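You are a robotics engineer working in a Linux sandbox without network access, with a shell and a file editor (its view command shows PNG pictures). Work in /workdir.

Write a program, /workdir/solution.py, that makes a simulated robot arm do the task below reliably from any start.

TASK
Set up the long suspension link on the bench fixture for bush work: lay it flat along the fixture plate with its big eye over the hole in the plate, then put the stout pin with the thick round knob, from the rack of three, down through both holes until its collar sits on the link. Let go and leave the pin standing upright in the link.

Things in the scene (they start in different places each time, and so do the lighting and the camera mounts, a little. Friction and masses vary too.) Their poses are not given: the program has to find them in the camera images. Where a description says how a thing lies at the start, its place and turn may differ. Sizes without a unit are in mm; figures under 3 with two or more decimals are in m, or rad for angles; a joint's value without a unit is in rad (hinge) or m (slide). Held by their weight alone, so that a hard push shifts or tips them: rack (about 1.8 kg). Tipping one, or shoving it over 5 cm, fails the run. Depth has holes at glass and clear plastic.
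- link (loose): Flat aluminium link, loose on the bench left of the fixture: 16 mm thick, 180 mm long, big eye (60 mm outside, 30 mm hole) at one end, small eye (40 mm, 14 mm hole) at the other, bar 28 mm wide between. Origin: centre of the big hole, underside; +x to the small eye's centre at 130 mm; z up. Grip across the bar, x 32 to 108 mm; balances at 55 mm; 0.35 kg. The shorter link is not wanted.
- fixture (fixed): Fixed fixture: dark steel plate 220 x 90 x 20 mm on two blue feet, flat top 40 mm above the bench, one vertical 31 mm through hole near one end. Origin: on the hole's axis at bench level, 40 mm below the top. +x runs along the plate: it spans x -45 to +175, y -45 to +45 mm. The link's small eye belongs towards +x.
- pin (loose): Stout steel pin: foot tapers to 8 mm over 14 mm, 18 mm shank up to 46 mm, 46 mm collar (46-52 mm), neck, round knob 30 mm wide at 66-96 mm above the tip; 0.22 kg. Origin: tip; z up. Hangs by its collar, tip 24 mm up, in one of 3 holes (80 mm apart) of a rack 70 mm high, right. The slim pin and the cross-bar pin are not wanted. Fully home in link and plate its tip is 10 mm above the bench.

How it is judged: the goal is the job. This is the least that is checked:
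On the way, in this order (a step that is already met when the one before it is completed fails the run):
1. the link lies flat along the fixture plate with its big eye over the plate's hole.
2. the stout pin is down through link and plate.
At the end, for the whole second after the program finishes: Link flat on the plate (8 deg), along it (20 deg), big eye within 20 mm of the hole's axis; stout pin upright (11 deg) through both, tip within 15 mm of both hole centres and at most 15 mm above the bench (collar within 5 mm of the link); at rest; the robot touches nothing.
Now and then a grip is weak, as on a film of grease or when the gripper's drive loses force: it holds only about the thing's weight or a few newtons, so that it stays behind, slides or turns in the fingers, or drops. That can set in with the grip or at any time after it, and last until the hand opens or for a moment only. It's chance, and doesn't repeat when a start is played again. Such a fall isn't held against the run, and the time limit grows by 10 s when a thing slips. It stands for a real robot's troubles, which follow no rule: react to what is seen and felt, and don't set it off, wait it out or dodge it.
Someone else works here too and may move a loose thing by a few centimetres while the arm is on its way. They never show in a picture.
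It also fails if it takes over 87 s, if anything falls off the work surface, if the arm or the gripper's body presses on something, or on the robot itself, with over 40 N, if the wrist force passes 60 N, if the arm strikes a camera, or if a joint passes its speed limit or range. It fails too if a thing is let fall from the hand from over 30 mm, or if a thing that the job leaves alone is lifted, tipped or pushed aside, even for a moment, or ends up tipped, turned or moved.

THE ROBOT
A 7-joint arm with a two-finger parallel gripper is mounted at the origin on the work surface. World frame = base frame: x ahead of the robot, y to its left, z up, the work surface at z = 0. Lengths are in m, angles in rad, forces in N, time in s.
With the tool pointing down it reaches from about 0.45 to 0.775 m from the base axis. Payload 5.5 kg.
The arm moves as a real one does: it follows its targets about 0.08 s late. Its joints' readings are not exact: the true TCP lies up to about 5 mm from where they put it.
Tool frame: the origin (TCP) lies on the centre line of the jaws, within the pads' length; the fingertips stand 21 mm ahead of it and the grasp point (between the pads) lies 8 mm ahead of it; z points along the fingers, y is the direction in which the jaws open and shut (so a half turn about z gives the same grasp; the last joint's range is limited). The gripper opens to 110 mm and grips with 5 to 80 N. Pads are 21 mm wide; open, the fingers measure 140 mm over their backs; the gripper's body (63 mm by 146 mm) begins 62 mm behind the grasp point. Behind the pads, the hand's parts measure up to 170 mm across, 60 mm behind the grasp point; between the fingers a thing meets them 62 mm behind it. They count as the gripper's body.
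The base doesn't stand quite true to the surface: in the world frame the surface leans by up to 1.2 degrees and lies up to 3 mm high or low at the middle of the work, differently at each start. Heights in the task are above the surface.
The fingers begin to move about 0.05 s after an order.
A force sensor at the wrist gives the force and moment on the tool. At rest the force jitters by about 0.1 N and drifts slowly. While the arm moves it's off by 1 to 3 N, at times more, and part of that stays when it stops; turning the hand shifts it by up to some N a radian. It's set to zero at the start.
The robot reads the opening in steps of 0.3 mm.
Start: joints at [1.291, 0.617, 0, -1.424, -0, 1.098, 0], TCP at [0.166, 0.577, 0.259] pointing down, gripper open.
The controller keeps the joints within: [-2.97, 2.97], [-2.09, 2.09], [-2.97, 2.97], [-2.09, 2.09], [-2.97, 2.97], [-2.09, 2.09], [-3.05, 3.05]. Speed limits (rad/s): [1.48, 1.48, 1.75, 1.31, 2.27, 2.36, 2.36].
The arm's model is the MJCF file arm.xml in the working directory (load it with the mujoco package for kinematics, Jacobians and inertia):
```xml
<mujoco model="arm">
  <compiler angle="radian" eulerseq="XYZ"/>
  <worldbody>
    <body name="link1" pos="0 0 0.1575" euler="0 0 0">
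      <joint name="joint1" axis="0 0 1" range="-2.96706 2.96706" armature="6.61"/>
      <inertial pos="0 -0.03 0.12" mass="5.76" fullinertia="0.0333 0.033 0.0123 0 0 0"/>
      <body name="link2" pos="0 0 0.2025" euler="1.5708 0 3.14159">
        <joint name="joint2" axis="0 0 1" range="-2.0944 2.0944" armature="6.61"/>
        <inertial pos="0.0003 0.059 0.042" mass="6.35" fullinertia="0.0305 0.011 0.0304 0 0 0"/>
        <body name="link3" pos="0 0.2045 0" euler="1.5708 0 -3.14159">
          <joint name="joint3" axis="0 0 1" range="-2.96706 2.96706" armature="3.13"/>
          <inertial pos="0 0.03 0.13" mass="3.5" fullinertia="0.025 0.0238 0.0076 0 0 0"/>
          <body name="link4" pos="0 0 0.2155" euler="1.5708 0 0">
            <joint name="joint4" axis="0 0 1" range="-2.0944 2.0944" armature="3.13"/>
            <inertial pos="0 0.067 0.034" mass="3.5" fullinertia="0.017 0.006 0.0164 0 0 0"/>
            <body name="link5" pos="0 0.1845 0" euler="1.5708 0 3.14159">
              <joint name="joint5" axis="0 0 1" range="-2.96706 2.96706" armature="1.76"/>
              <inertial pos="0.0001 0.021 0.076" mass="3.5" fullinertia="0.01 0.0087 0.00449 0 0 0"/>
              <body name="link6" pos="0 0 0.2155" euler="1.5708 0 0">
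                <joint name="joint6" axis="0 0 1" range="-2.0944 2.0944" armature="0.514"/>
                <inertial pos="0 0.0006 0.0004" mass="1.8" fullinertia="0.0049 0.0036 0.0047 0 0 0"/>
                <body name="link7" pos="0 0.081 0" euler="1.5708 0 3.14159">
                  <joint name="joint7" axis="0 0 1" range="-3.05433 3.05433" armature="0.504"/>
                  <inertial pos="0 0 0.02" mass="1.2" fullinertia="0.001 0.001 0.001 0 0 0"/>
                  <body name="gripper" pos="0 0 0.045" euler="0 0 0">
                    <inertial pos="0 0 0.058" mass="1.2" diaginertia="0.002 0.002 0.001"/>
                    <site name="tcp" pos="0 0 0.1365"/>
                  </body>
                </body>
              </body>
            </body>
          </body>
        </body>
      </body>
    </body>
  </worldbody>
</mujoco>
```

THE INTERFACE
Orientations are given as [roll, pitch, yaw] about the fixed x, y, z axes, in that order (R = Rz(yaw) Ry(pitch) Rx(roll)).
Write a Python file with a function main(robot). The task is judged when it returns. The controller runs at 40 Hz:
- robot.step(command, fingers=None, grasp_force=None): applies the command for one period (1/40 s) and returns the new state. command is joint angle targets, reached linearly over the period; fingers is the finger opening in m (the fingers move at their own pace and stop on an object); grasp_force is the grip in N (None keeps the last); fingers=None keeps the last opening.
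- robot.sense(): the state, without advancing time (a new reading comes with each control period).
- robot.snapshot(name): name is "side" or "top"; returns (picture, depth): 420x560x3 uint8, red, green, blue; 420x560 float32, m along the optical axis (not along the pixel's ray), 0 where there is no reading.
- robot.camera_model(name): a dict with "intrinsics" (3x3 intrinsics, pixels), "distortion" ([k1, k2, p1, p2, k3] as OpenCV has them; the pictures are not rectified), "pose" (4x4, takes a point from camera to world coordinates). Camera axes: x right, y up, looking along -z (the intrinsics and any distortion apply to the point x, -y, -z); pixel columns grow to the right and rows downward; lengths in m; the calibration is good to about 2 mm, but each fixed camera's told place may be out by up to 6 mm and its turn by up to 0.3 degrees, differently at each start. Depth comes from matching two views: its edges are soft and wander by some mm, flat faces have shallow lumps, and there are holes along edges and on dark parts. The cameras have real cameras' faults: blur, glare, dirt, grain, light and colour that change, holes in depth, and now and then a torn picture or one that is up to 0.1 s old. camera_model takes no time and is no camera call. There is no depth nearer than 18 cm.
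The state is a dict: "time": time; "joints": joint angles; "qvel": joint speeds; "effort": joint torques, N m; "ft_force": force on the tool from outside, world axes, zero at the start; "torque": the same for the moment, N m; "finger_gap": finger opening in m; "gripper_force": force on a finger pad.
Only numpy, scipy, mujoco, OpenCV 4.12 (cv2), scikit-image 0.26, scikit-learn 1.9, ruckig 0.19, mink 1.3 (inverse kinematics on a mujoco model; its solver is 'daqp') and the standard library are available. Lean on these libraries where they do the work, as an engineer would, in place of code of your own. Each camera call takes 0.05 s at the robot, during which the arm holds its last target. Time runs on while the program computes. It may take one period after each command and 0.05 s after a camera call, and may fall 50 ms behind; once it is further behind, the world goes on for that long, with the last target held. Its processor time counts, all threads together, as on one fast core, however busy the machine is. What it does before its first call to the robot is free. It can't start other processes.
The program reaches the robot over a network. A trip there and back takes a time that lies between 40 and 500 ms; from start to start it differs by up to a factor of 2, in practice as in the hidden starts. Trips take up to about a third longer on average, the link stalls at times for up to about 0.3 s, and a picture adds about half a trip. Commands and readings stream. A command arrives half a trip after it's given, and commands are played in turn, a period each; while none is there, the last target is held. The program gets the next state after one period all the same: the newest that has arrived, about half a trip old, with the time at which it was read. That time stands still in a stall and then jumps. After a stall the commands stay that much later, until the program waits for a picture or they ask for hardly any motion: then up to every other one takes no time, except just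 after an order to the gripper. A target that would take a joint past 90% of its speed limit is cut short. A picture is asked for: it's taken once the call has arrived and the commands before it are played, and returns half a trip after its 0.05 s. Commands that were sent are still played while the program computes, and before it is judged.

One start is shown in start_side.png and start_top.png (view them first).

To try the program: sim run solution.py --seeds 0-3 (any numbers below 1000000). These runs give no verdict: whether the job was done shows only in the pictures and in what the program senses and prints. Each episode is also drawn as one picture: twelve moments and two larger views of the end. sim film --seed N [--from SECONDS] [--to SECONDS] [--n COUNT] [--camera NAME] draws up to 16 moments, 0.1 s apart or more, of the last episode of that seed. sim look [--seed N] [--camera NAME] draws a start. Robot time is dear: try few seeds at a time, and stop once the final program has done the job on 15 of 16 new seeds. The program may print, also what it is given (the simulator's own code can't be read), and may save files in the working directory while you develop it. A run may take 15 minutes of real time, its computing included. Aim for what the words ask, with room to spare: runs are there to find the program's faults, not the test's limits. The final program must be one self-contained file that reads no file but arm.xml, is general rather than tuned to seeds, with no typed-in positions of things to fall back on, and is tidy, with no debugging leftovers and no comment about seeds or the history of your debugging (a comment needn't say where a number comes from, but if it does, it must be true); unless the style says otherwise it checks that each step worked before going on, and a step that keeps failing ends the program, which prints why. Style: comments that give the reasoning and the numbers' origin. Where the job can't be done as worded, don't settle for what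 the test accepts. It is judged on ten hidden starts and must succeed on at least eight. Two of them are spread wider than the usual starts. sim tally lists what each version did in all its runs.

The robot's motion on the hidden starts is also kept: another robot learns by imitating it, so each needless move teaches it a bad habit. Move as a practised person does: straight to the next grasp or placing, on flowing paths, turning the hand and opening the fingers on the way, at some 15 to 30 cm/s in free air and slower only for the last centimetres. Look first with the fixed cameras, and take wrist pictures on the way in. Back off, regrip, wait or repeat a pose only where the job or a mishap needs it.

View /workdir/start_side.png

View /workdir/start_top.png

```bash
cd /workdir; ls -la; sim --help; sim run --help; nproc; python -V
```

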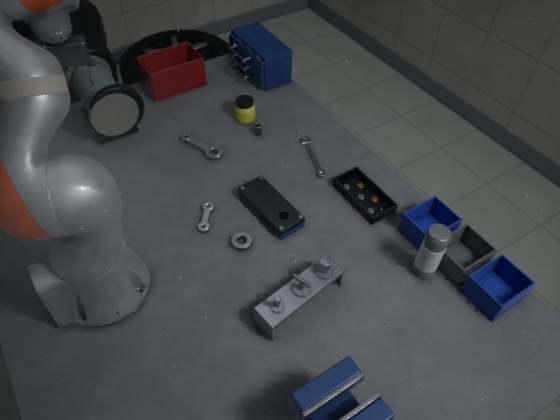

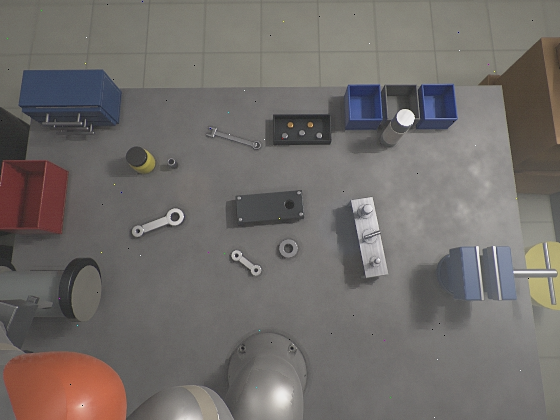

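```text
total 548
drwxr-xr-x  3 agent agent   4096 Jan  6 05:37 .
drwxr-xr-x 23 root  root    4096 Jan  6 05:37 ..
-rw-r--r--  1 agent agent   2241 Jan  1  1970 arm.xml
drwxr-xr-x  2 agent agent   4096 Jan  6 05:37 pics
-rw-r--r--  1 agent agent 234863 Jan  1  1970 start_side.png
-rw-r--r--  1 agent agent 306289 Jan  1  1970 start_top.png
usage: sim [-h] {run,look,film,tally} ...

positional arguments:
  {run,look,film,tally}

options:
  -h, --help            show this help message and exit
usage: sim run [-h] [--seeds SEEDS] [--film] program

positional arguments:
  program

options:
  -h, --help     show this help message and exit
  --seeds SEEDS
  --film
4
Python 3.13.15
```

```bash
cd /workdir; mkdir -p data; cat > cap.py <<'E'
import numpy as np, pickle, os, time
def main(robot):
    d={'s0':robot.sense()}
    for n in ('top','side'):
        d[n+'_m']=robot.camera_model(n); d[n]=[]
    for i in range(3):
        for n in ('top','side'):
            d[n].append(robot.snapshot(n)); print(robot.sense()['time'])
    print(d['s0'],d['top_m'],d['side_m'])
    k=int(abs(d['top_m']['pose'][0][3])*1e7)%100000
    print('key',k)
    pickle.dump(d,open(f'data/c{k}.pkl','wb'))
E
sim run cap.py --seeds 0-5; ls data pics
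```

```text
seed 0: ran (2.17 s)
  peaks (forces smoothed over 0.04 s; joint_speed as a share of its limit): {'wrist_N': 0.04, 'joint_speed': 0.0}
  printed:
    0.1083
    0.2583
    0.4083
    0.5417
    0.6917
    0.8417
    {'time': 0.0, 'joints': array([ 1.29099586e+00,  6.17297838e-01,  7.95043248e-06, -1.42439802e+00,
            4.66479324e-08,  1.09829081e+00,  7.69624626e-06]), 'qvel': array([-0.00236232, -0.00100497, -0.00174984, -0.00025971,  0.00097759,
            0.00405738,  0.00042009]), 'effort': array([-2.36269503e-01, -6.06448093e+01, -6.32942419e-01,  2.44524904e+01,
           -6.46585179e-01,  5.84509351e-02,  9.68963581e-03]), 'ft_force': array([0., 0., 0.]), 'torque': array([-0.00164917, -0.00106674, -0.00248061]), 'gripper_force': 0.0, 'finger_gap': 0.1104} {'intrinsics': array([[360.94333333,   0.        , 279.5       ],
           [  0.        , 360.94333333, 209.5       ],
           [  0.        ,   0.        ,   1.        ]]), 'distortion': array([-0.,  0.,  0.,  0.,  0.]), 'pose': array([[ 0.01086534,  0.98158899, -0.19069607,  0.28891842],
           [-0.99988873,  0.00871602, -0.01210608, -0.05774401],
           [-0.01022108,  0.19080639,  0.98157448,  1.18490085],
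           [ 0.        ,  0.        ,  0.        ,  1.        ]])} {'intrinsics': array([[470.0675,   0.    , 279.5   ],
           [  0.    , 470.0675, 209.5   ],
           [  0.    ,   0.    ,   1.    ]]), 'distortion': array([0., 0., 0., 0., 0.]), 'pose': array([[ 0.83006327,  0.43325025, -0.35112561,  0.01493644],
           [-0.55740058,  0.62501964, -0.54649341, -0.81558253],
           [-0.01730801,  0.64934172,  0.76029979,  1.11939289],
           [ 0.        ,  0.        ,  0.        ,  1.        ]])}
    key 89184
seed 1: ran (2.66 s)
  peaks (forces smoothed over 0.04 s; joint_speed as a share of its limit): {'wrist_N': 0.02, 'joint_speed': 0.0}
  printed:
    0.1667
    0.3917
    0.6167
    0.8417
    1.075
    1.3
    {'time': 0.0, 'joints': array([ 1.29100095e+00,  6.17302533e-01,  1.02447012e-06, -1.42440301e+00,
            1.44946019e-06,  1.09830397e+00, -2.14030649e-06]), 'qvel': array([-0.00205611, -0.00015862,  0.00231654,  0.00182624,  0.00118668,
            0.0017979 ,  0.00081395]), 'effort': array([-9.76349663e-01, -6.00820507e+01, -9.77529214e-01,  2.47237471e+01,
           -6.79608898e-01,  7.29648617e-03,  9.41077973e-03]), 'ft_force': array([0., 0., 0.]), 'torque': array([ 0.00244789, -0.00560067,  0.00165701]), 'gripper_force': 0.0, 'finger_gap': 0.1104} {'intrinsics': array([[360.94333333,   0.        , 279.5       ],
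           [  0.        , 360.94333333, 209.5       ],
           [  0.        ,   0.        ,   1.        ]]), 'distortion': array([-0.,  0.,  0.,  0.,  0.]), 'pose': array([[-0.12834434,  0.97516451, -0.1805046 ,  0.30716877],
           [-0.9917283 , -0.12589817,  0.02499266, -0.02260152],
           [ 0.00164676,  0.18221919,  0.98325656,  1.1675626 ],
           [ 0.        ,  0.        ,  0.        ,  1.        ]])} {'intrinsics': array([[470.0675,   0.    , 279.5   ],
           [  0.    , 470.0675, 209.5   ],
           [  0.    ,   0.    ,   1.    ]]), 'distortion': array([0., 0., 0., 0., 0.]), 'pose': array([[ 0.85106864,  0.41505525, -0.32157629,  0.04966023],
           [-0.52471413,  0.65028576, -0.54936647, -0.80440824],
           [-0.01890095,  0.6362842 ,  0.77122317,  1.12944536],
           [ 0.        ,  0.        ,  0.        ,  1.        ]])}
    key 71687
seed 2: ran (2.53 s)
  peaks (forces smoothed over 0.04 s; joint_speed as a share of its limit): {'wrist_N': 0.03, 'joint_speed': 0.0}
  printed:
    0.1583
    0.3583
    0.5667
    0.7667
    0.975
    1.1833
    {'time': 0.0, 'joints': array([ 1.29100765e+00,  6.17302543e-01,  4.23089384e-06, -1.42439845e+00,
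           -3.98127090e-06,  1.09830830e+00,  1.29382900e-06]), 'qvel': array([ 0.00148989,  0.00111877,  0.00125621, -0.00160481,  0.00110314,
           -0.00071743,  0.00047154]), 'effort': array([-5.77704294e-02, -6.07666709e+01, -5.59252857e-01,  2.43916194e+01,
           -6.33527189e-01,  7.18372452e-02, -1.66642473e-03]), 'ft_force': array([0., 0., 0.]), 'torque': array([ 0.00061649,  0.00321629, -0.00175171]), 'gripper_force': 0.0, 'finger_gap': 0.1104} {'intrinsics': array([[360.94333333,   0.        , 279.5       ],
           [  0.        , 360.94333333, 209.5       ],
           [  0.        ,   0.        ,   1.        ]]), 'distortion': array([-0.,  0.,  0.,  0.,  0.]), 'pose': array([[ 0.002427  ,  0.98083124, -0.194844  ,  0.28157296],
           [-0.99900243, -0.00631   , -0.04420782, -0.06869787],
           [-0.04458988,  0.19475692,  0.97983748,  1.16371885],
           [ 0.        ,  0.        ,  0.        ,  1.        ]])} {'intrinsics': array([[470.0675,   0.    , 279.5   ],
           [  0.    , 470.0675, 209.5   ],
           [  0.    ,   0.    ,   1.    ]]), 'distortion': array([0., 0., 0., 0., 0.]), 'pose': array([[ 0.85020567,  0.38589019, -0.35810485,  0.0120674 ],
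           [-0.52629364,  0.63963165, -0.56025562, -0.81030751],
           [ 0.01285805,  0.66480081,  0.74691   ,  1.11611585],
           [ 0.        ,  0.        ,  0.        ,  1.        ]])}
    key 15729
seed 3: ran (2.29 s)
  peaks (forces smoothed over 0.04 s; joint_speed as a share of its limit): {'wrist_N': 0.03, 'joint_speed': 0.0}
  printed:
    0.1333
    0.2917
    0.4583
    0.625
    0.7917
    0.9583
    {'time': 0.0, 'joints': array([ 1.29100284e+00,  6.17301671e-01, -8.53720149e-07, -1.42439905e+00,
            8.19636692e-06,  1.09830147e+00,  2.80117998e-06]), 'qvel': array([ 6.98296672e-05,  1.19241943e-03, -4.01228386e-04, -1.30889591e-03,
           -3.00867060e-04, -1.11658777e-03,  7.20055000e-05]), 'effort': array([ 1.03648080e+00, -6.06429211e+01, -2.31554222e-02,  2.44335541e+01,
           -5.80586534e-01,  6.63439068e-02,  1.16279060e-02]), 'ft_force': array([0., 0., 0.]), 'torque': array([-0.00162918, -0.00226485, -0.00346335]), 'gripper_force': 0.0, 'finger_gap': 0.1104} {'intrinsics': array([[360.94333333,   0.        , 279.5       ],
           [  0.        , 360.94333333, 209.5       ],
           [  0.        ,   0.        ,   1.        ]]), 'distortion': array([-0.,  0.,  0.,  0.,  0.]), 'pose': array([[ 0.0149141 ,  0.98529705, -0.17019782,  0.29086765],
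           [-0.99984439,  0.01309194, -0.01182343, -0.0629317 ],
           [-0.00942137,  0.17034767,  0.98533898,  1.19172053],
           [ 0.        ,  0.        ,  0.        ,  1.        ]])} {'intrinsics': array([[470.0675,   0.    , 279.5   ],
           [  0.    , 470.0675, 209.5   ],
           [  0.    ,   0.    ,   1.    ]]), 'distortion': array([0., 0., 0., 0., 0.]), 'pose': array([[ 0.86032847,  0.37150354, -0.34902728,  0.00992809],
           [-0.50912922,  0.6597751 , -0.5527063 , -0.7989577 ],
           [ 0.02494716,  0.65320895,  0.75676661,  1.10146806],
           [ 0.        ,  0.        ,  0.        ,  1.        ]])}
    key 8676
seed 4: ran (2.31 s)
  peaks (forces smoothed over 0.04 s; joint_speed as a share of its limit): {'wrist_N': 0.03, 'joint_speed': 0.0}
  printed:
    0.1333
    0.3
    0.475
    0.6417
    0.8
    0.9667
    {'time': 0.0, 'joints': array([ 1.29100220e+00,  6.17302680e-01,  2.77105326e-06, -1.42439495e+00,
            2.44954556e-06,  1.09830101e+00, -8.15859303e-06]), 'qvel': array([-0.00065881, -0.00099249, -0.00080136,  0.0006104 ,  0.00076398,
           -0.00023629,  0.00020579]), 'effort': array([-6.53391364e-01, -6.00704111e+01, -8.33799368e-01,  2.47304783e+01,
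           -6.75437294e-01,  1.43870811e-02, -4.20560545e-03]), 'ft_force': array([0., 0., 0.]), 'torque': array([ 0.00643289, -0.00462037,  0.00690819]), 'gripper_force': 0.0, 'finger_gap': 0.1104} {'intrinsics': array([[360.94333333,   0.        , 279.5       ],
           [  0.        , 360.94333333, 209.5       ],
           [  0.        ,   0.        ,   1.        ]]), 'distortion': array([-0.,  0.,  0.,  0.,  0.]), 'pose': array([[-0.02696317,  0.9833591 , -0.17966043,  0.31854943],
           [-0.99963558, -0.02675771,  0.00356735, -0.04885153],
           [-0.00129932,  0.17969114,  0.98372222,  1.19332979],
           [ 0.        ,  0.        ,  0.        ,  1.        ]])} {'intrinsics': array([[470.0675,   0.    , 279.5   ],
           [  0.    , 470.0675, 209.5   ],
           [  0.    ,   0.    ,   1.    ]]), 'distortion': array([0., 0., 0., 0., 0.]), 'pose': array([[ 0.81528903,  0.4575688 , -0.35487265,  0.02077934],
           [-0.57866027,  0.62120051, -0.52845266, -0.79018998],
           [-0.02135637,  0.63619236,  0.77123485,  1.13053213],
           [ 0.        ,  0.        ,  0.        ,  1.        ]])}
    key 85494
seed 5: ran (2.52 s)
  peaks (forces smoothed over 0.04 s; joint_speed as a share of its limit): {'wrist_N': 0.03, 'joint_speed': 0.0}
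  printed:
    0.15
    0.3583
    0.5583
    0.7667
    0.9667
    1.1667
    {'time': 0.0, 'joints': array([ 1.29100319e+00,  6.17297274e-01,  1.48513674e-06, -1.42440674e+00,
            3.37656590e-06,  1.09829476e+00, -9.64497967e-06]), 'qvel': array([-1.09873034e-03, -1.82861683e-03,  5.94443183e-04, -2.79398106e-05,
            7.82660074e-04, -2.88495821e-03, -1.28691151e-03]), 'effort': array([-3.29387326e-01, -6.08465171e+01, -6.85727943e-01,  2.43420540e+01,
           -6.54189762e-01,  7.66260982e-02,  1.38554258e-02]), 'ft_force': array([0., 0., 0.]), 'torque': array([-0.00054365,  0.00145519,  0.00233268]), 'gripper_force': 0.0, 'finger_gap': 0.1104} {'intrinsics': array([[360.94333333,   0.        , 279.5       ],
           [  0.        , 360.94333333, 209.5       ],
           [  0.        ,   0.        ,   1.        ]]), 'distortion': array([-0.,  0.,  0.,  0.,  0.]), 'pose': array([[-0.00687128,  0.9833385 , -0.181654  ,  0.29215061],
           [-0.99991074, -0.00883805, -0.01001974, -0.06536285],
           [-0.01145827,  0.18156893,  0.98331146,  1.19456574],
           [ 0.        ,  0.        ,  0.        ,  1.        ]])} {'intrinsics': array([[470.0675,   0.    , 279.5   ],
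           [  0.    , 470.0675, 209.5   ],
           [  0.    ,   0.    ,   1.    ]]), 'distortion': array([0., 0., 0., 0., 0.]), 'pose': array([[ 0.84925638,  0.40851869, -0.33447881,  0.02139142],
           [-0.52761285,  0.63300103, -0.5665107 , -0.82554132],
           [-0.01970478,  0.65758815,  0.75311988,  1.12517511],
           [ 0.        ,  0.        ,  0.        ,  1.        ]])}
    key 21506
6 run
data:
c15729.pkl
c21506.pkl
c71687.pkl
c85494.pkl
c8676.pkl
c89184.pkl

pics:
```

```bash
cd /workdir; i=0; for k in 89184 71687 15729 8676 85494 21506; do mv data/c$k.pkl data/s$i.pkl; i=$((i+1)); done
cat > v1.py <<'E'
import numpy as np,pickle,cv2
def cloud(m,d):
    K=m['intrinsics'];T=m['pose']
    v,u=np.mgrid[:420,:560]
    p=np.stack([(u-K[0,2])/K[0,0]*d,-(v-K[1,2])/K[1,1]*d,-d],-1)
    return p@T[:3,:3].T+T[:3,3]
rows=[]
for s in range(6):
    d=pickle.load(open(f'data/s{s}.pkl','rb'))
    rows.append(d['top'][0][0][:,:,::-1])
cv2.imwrite('a.png',np.vstack([np.hstack(rows[:3]),np.hstack(rows[3:])]))
d=pickle.load(open('data/s0.pkl','rb'))
o=[]
for n,sl in (('top',np.s_[150:310,110:410]),('side',np.s_[120:340,120:420])):
    im,de=d[n][0]
    z=cloud(d[n+'_m'],de)[...,2]
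    c=cv2.applyColorMap(np.clip((z+.02)/.15*255,0,255).astype('uint8'),cv2.COLORMAP_TURBO);c[de==0]=0
    o.append(cv2.resize(np.hstack([im[sl][...,::-1],c[sl]]),None,fx=3,fy=3,interpolation=cv2.INTER_NEAREST))
cv2.imwrite('b.png',np.vstack(o))
E
python v1.py
```

View /workdir/a.png

View /workdir/b.png

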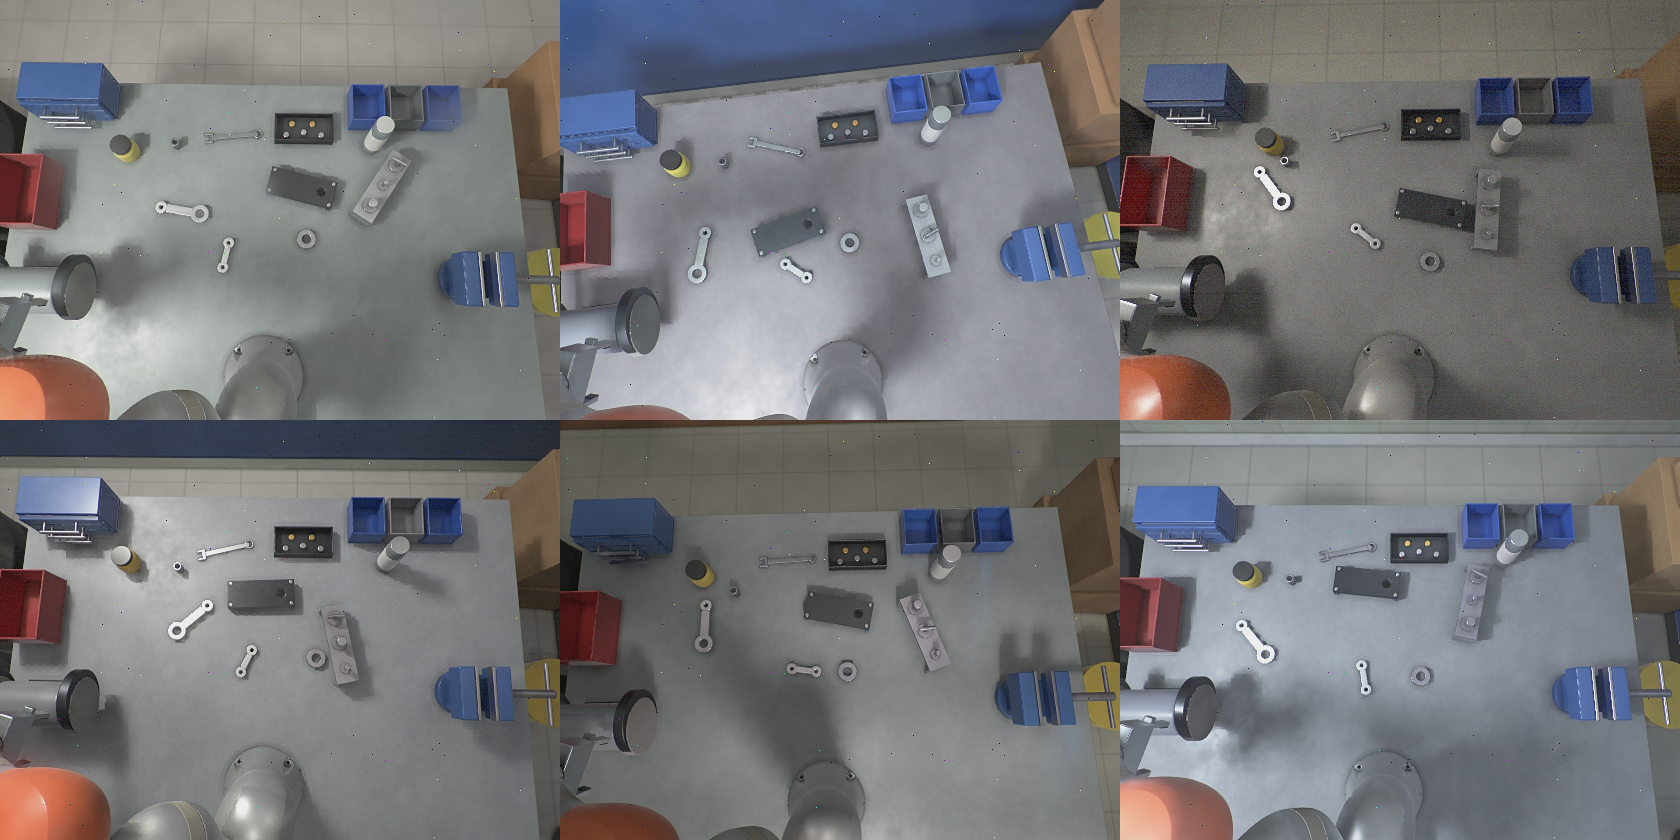

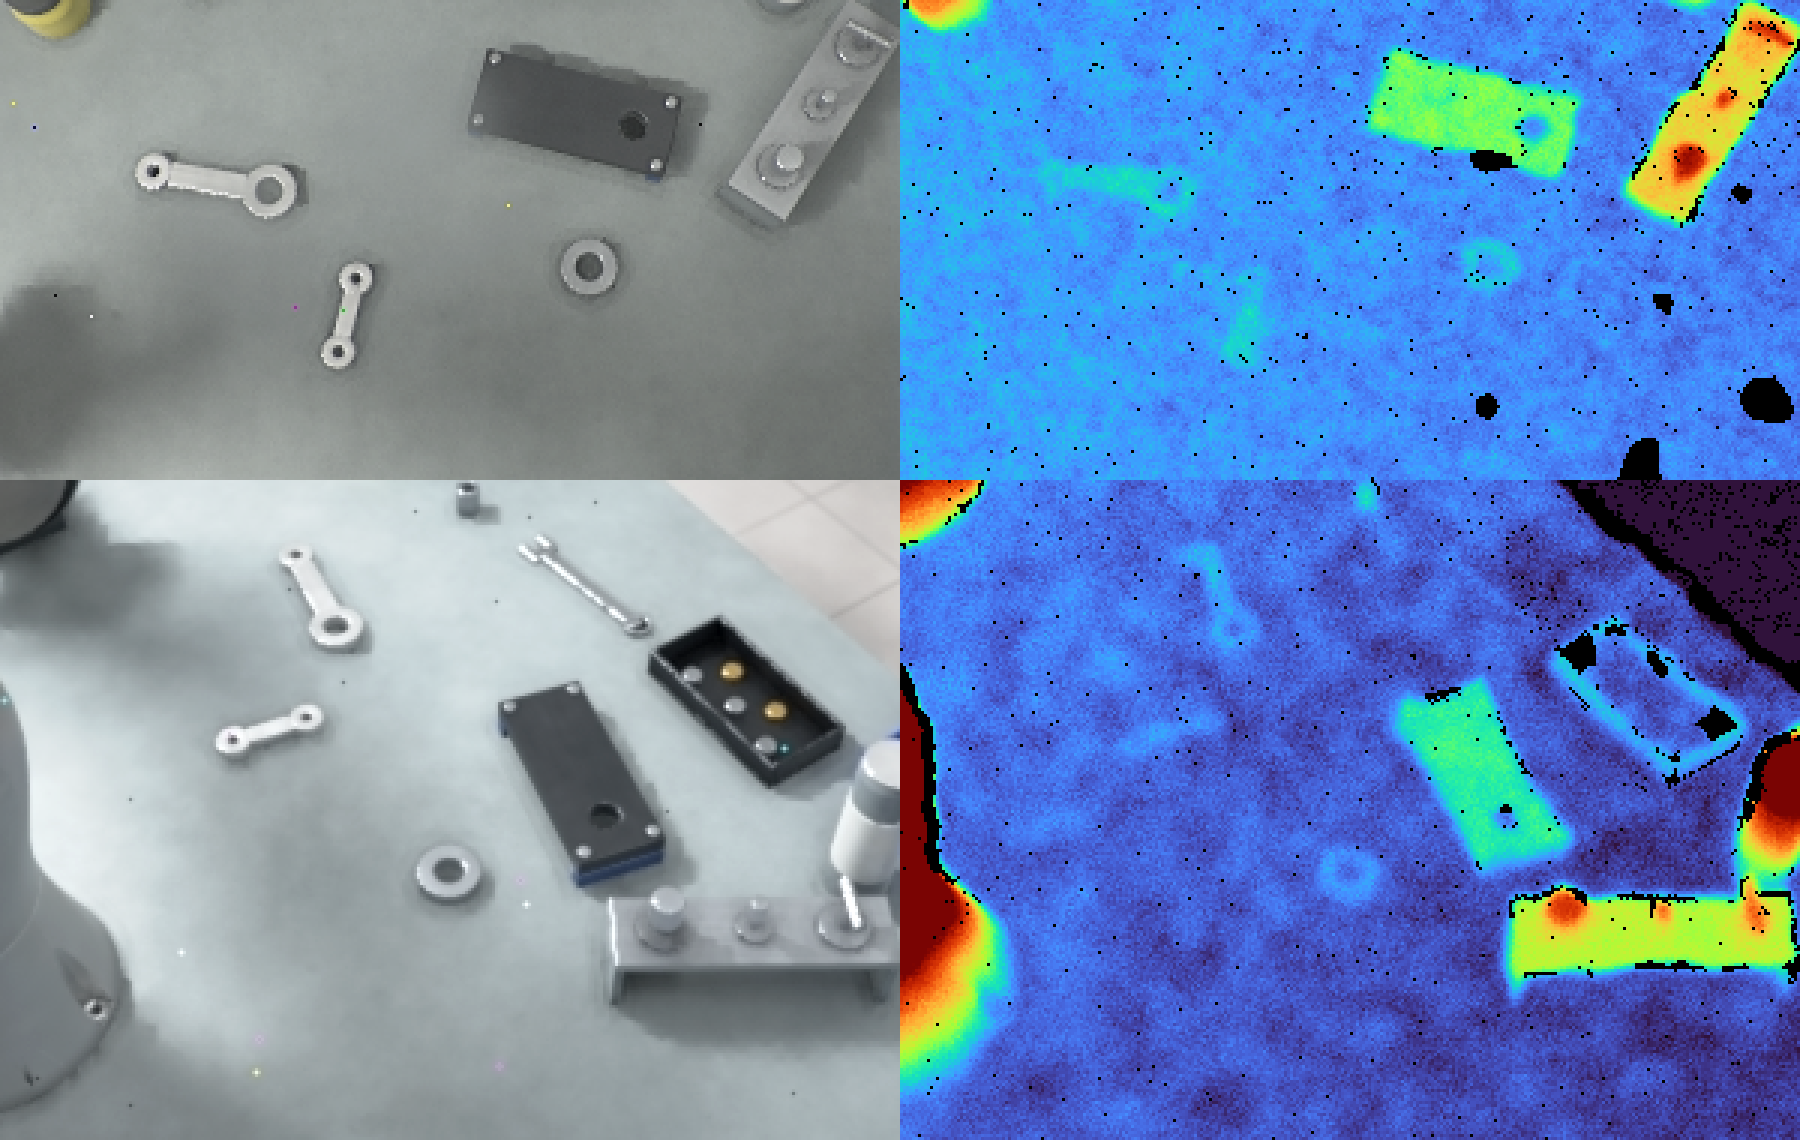

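```bash
cd /workdir; cat > v2.py <<'E'
import numpy as np,pickle,cv2
from v1 import cloud
np.set_printoptions(precision=4,suppress=True)
rows=[]
for s in range(6):
    d=pickle.load(open(f'data/s{s}.pkl','rb'))
    for n in ('top','side'):
        R=[]
        for im,de in d[n]:
            P=cloud(d[n+'_m'],de)
            k=(de>0)&(abs(P[...,2])<.03)&(P[...,0]>.25)&(P[...,0]<.8)&(abs(P[...,1])<.5)
            for it in range(4):
                A=np.c_[P[k][:,0]-.55,P[k][:,1],np.ones(k.sum())];c=np.linalg.lstsq(A,P[k][:,2],rcond=None)[0]
                r=P[...,2]-c[0]*(P[...,0]-.55)-c[1]*P[...,1]-c[2];k&=abs(r)<3*r[k].std()
            R.append((r,k))
        k=R[0][1]&R[1][1]
        print(s,n,np.degrees(c[:2]),c[2]*1e3,r[k].std()*1e3,np.corrcoef(R[0][0][k],R[1][0][k])[0,1],d[n+'_m']['distortion'])
    rows.append(cv2.resize(d['side'][0][0][100:350,130:430,::-1],None,fx=2,fy=2,interpolation=cv2.INTER_CUBIC))
cv2.imwrite('a.png',np.vstack([np.hstack(rows[:3]),np.hstack(rows[3:])]))
E
python v2.py
```

View /workdir/a.png

```text
0 top [-0.0529  0.5846] 7.726464492740717 127.84217354677318 0.2505445278316038 [-0.  0.  0.  0.  0.]
0 side [-0.2701  0.7844] -4.317818000822423 109.56441331351323 0.3906080754040669 [0. 0. 0. 0. 0.]
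1 top [-1.0491  0.2046] 1.574579193079281 174.16360503164339 0.27576969617429004 [-0.  0.  0.  0.  0.]
1 side [-0.9425 -0.0371] 0.7419375695977882 112.14423717466393 0.44231575588916905 [0. 0. 0. 0. 0.]
2 top [0.2634 0.8587] 4.171990495163939 134.0701431169145 0.24679762978651462 [-0.  0.  0.  0.  0.]
2 side [0.4972 0.9134] 4.016592629350884 96.47083097596393 0.3293658728261025 [0. 0. 0. 0. 0.]
3 top [1.0765 0.0765] 0.35253190534999423 126.23090651177155 0.250747053881988 [-0.  0.  0.  0.  0.]
3 side [1.1966 0.1173] -7.4796423241661 167.10724567326045 0.35662307119033476 [0. 0. 0. 0. 0.]
4 top [-0.6825 -0.1207] -0.7551035078914078 125.63341737914502 0.23944324402183165 [-0.  0.  0.  0.  0.]
4 side [-0.7271 -0.0784] 2.3636650816300655 251.5716961095202 0.389555364695761 [0. 0. 0. 0. 0.]
5 top [0.0168 1.0179] -3.232031443023933 185.64351850062306 0.22863371958110307 [-0.  0.  0.  0.  0.]
5 side [0.1856 1.1852] 0.5204500373198032 89.68299798821211 0.38427495639693565 [0. 0. 0. 0. 0.]
```

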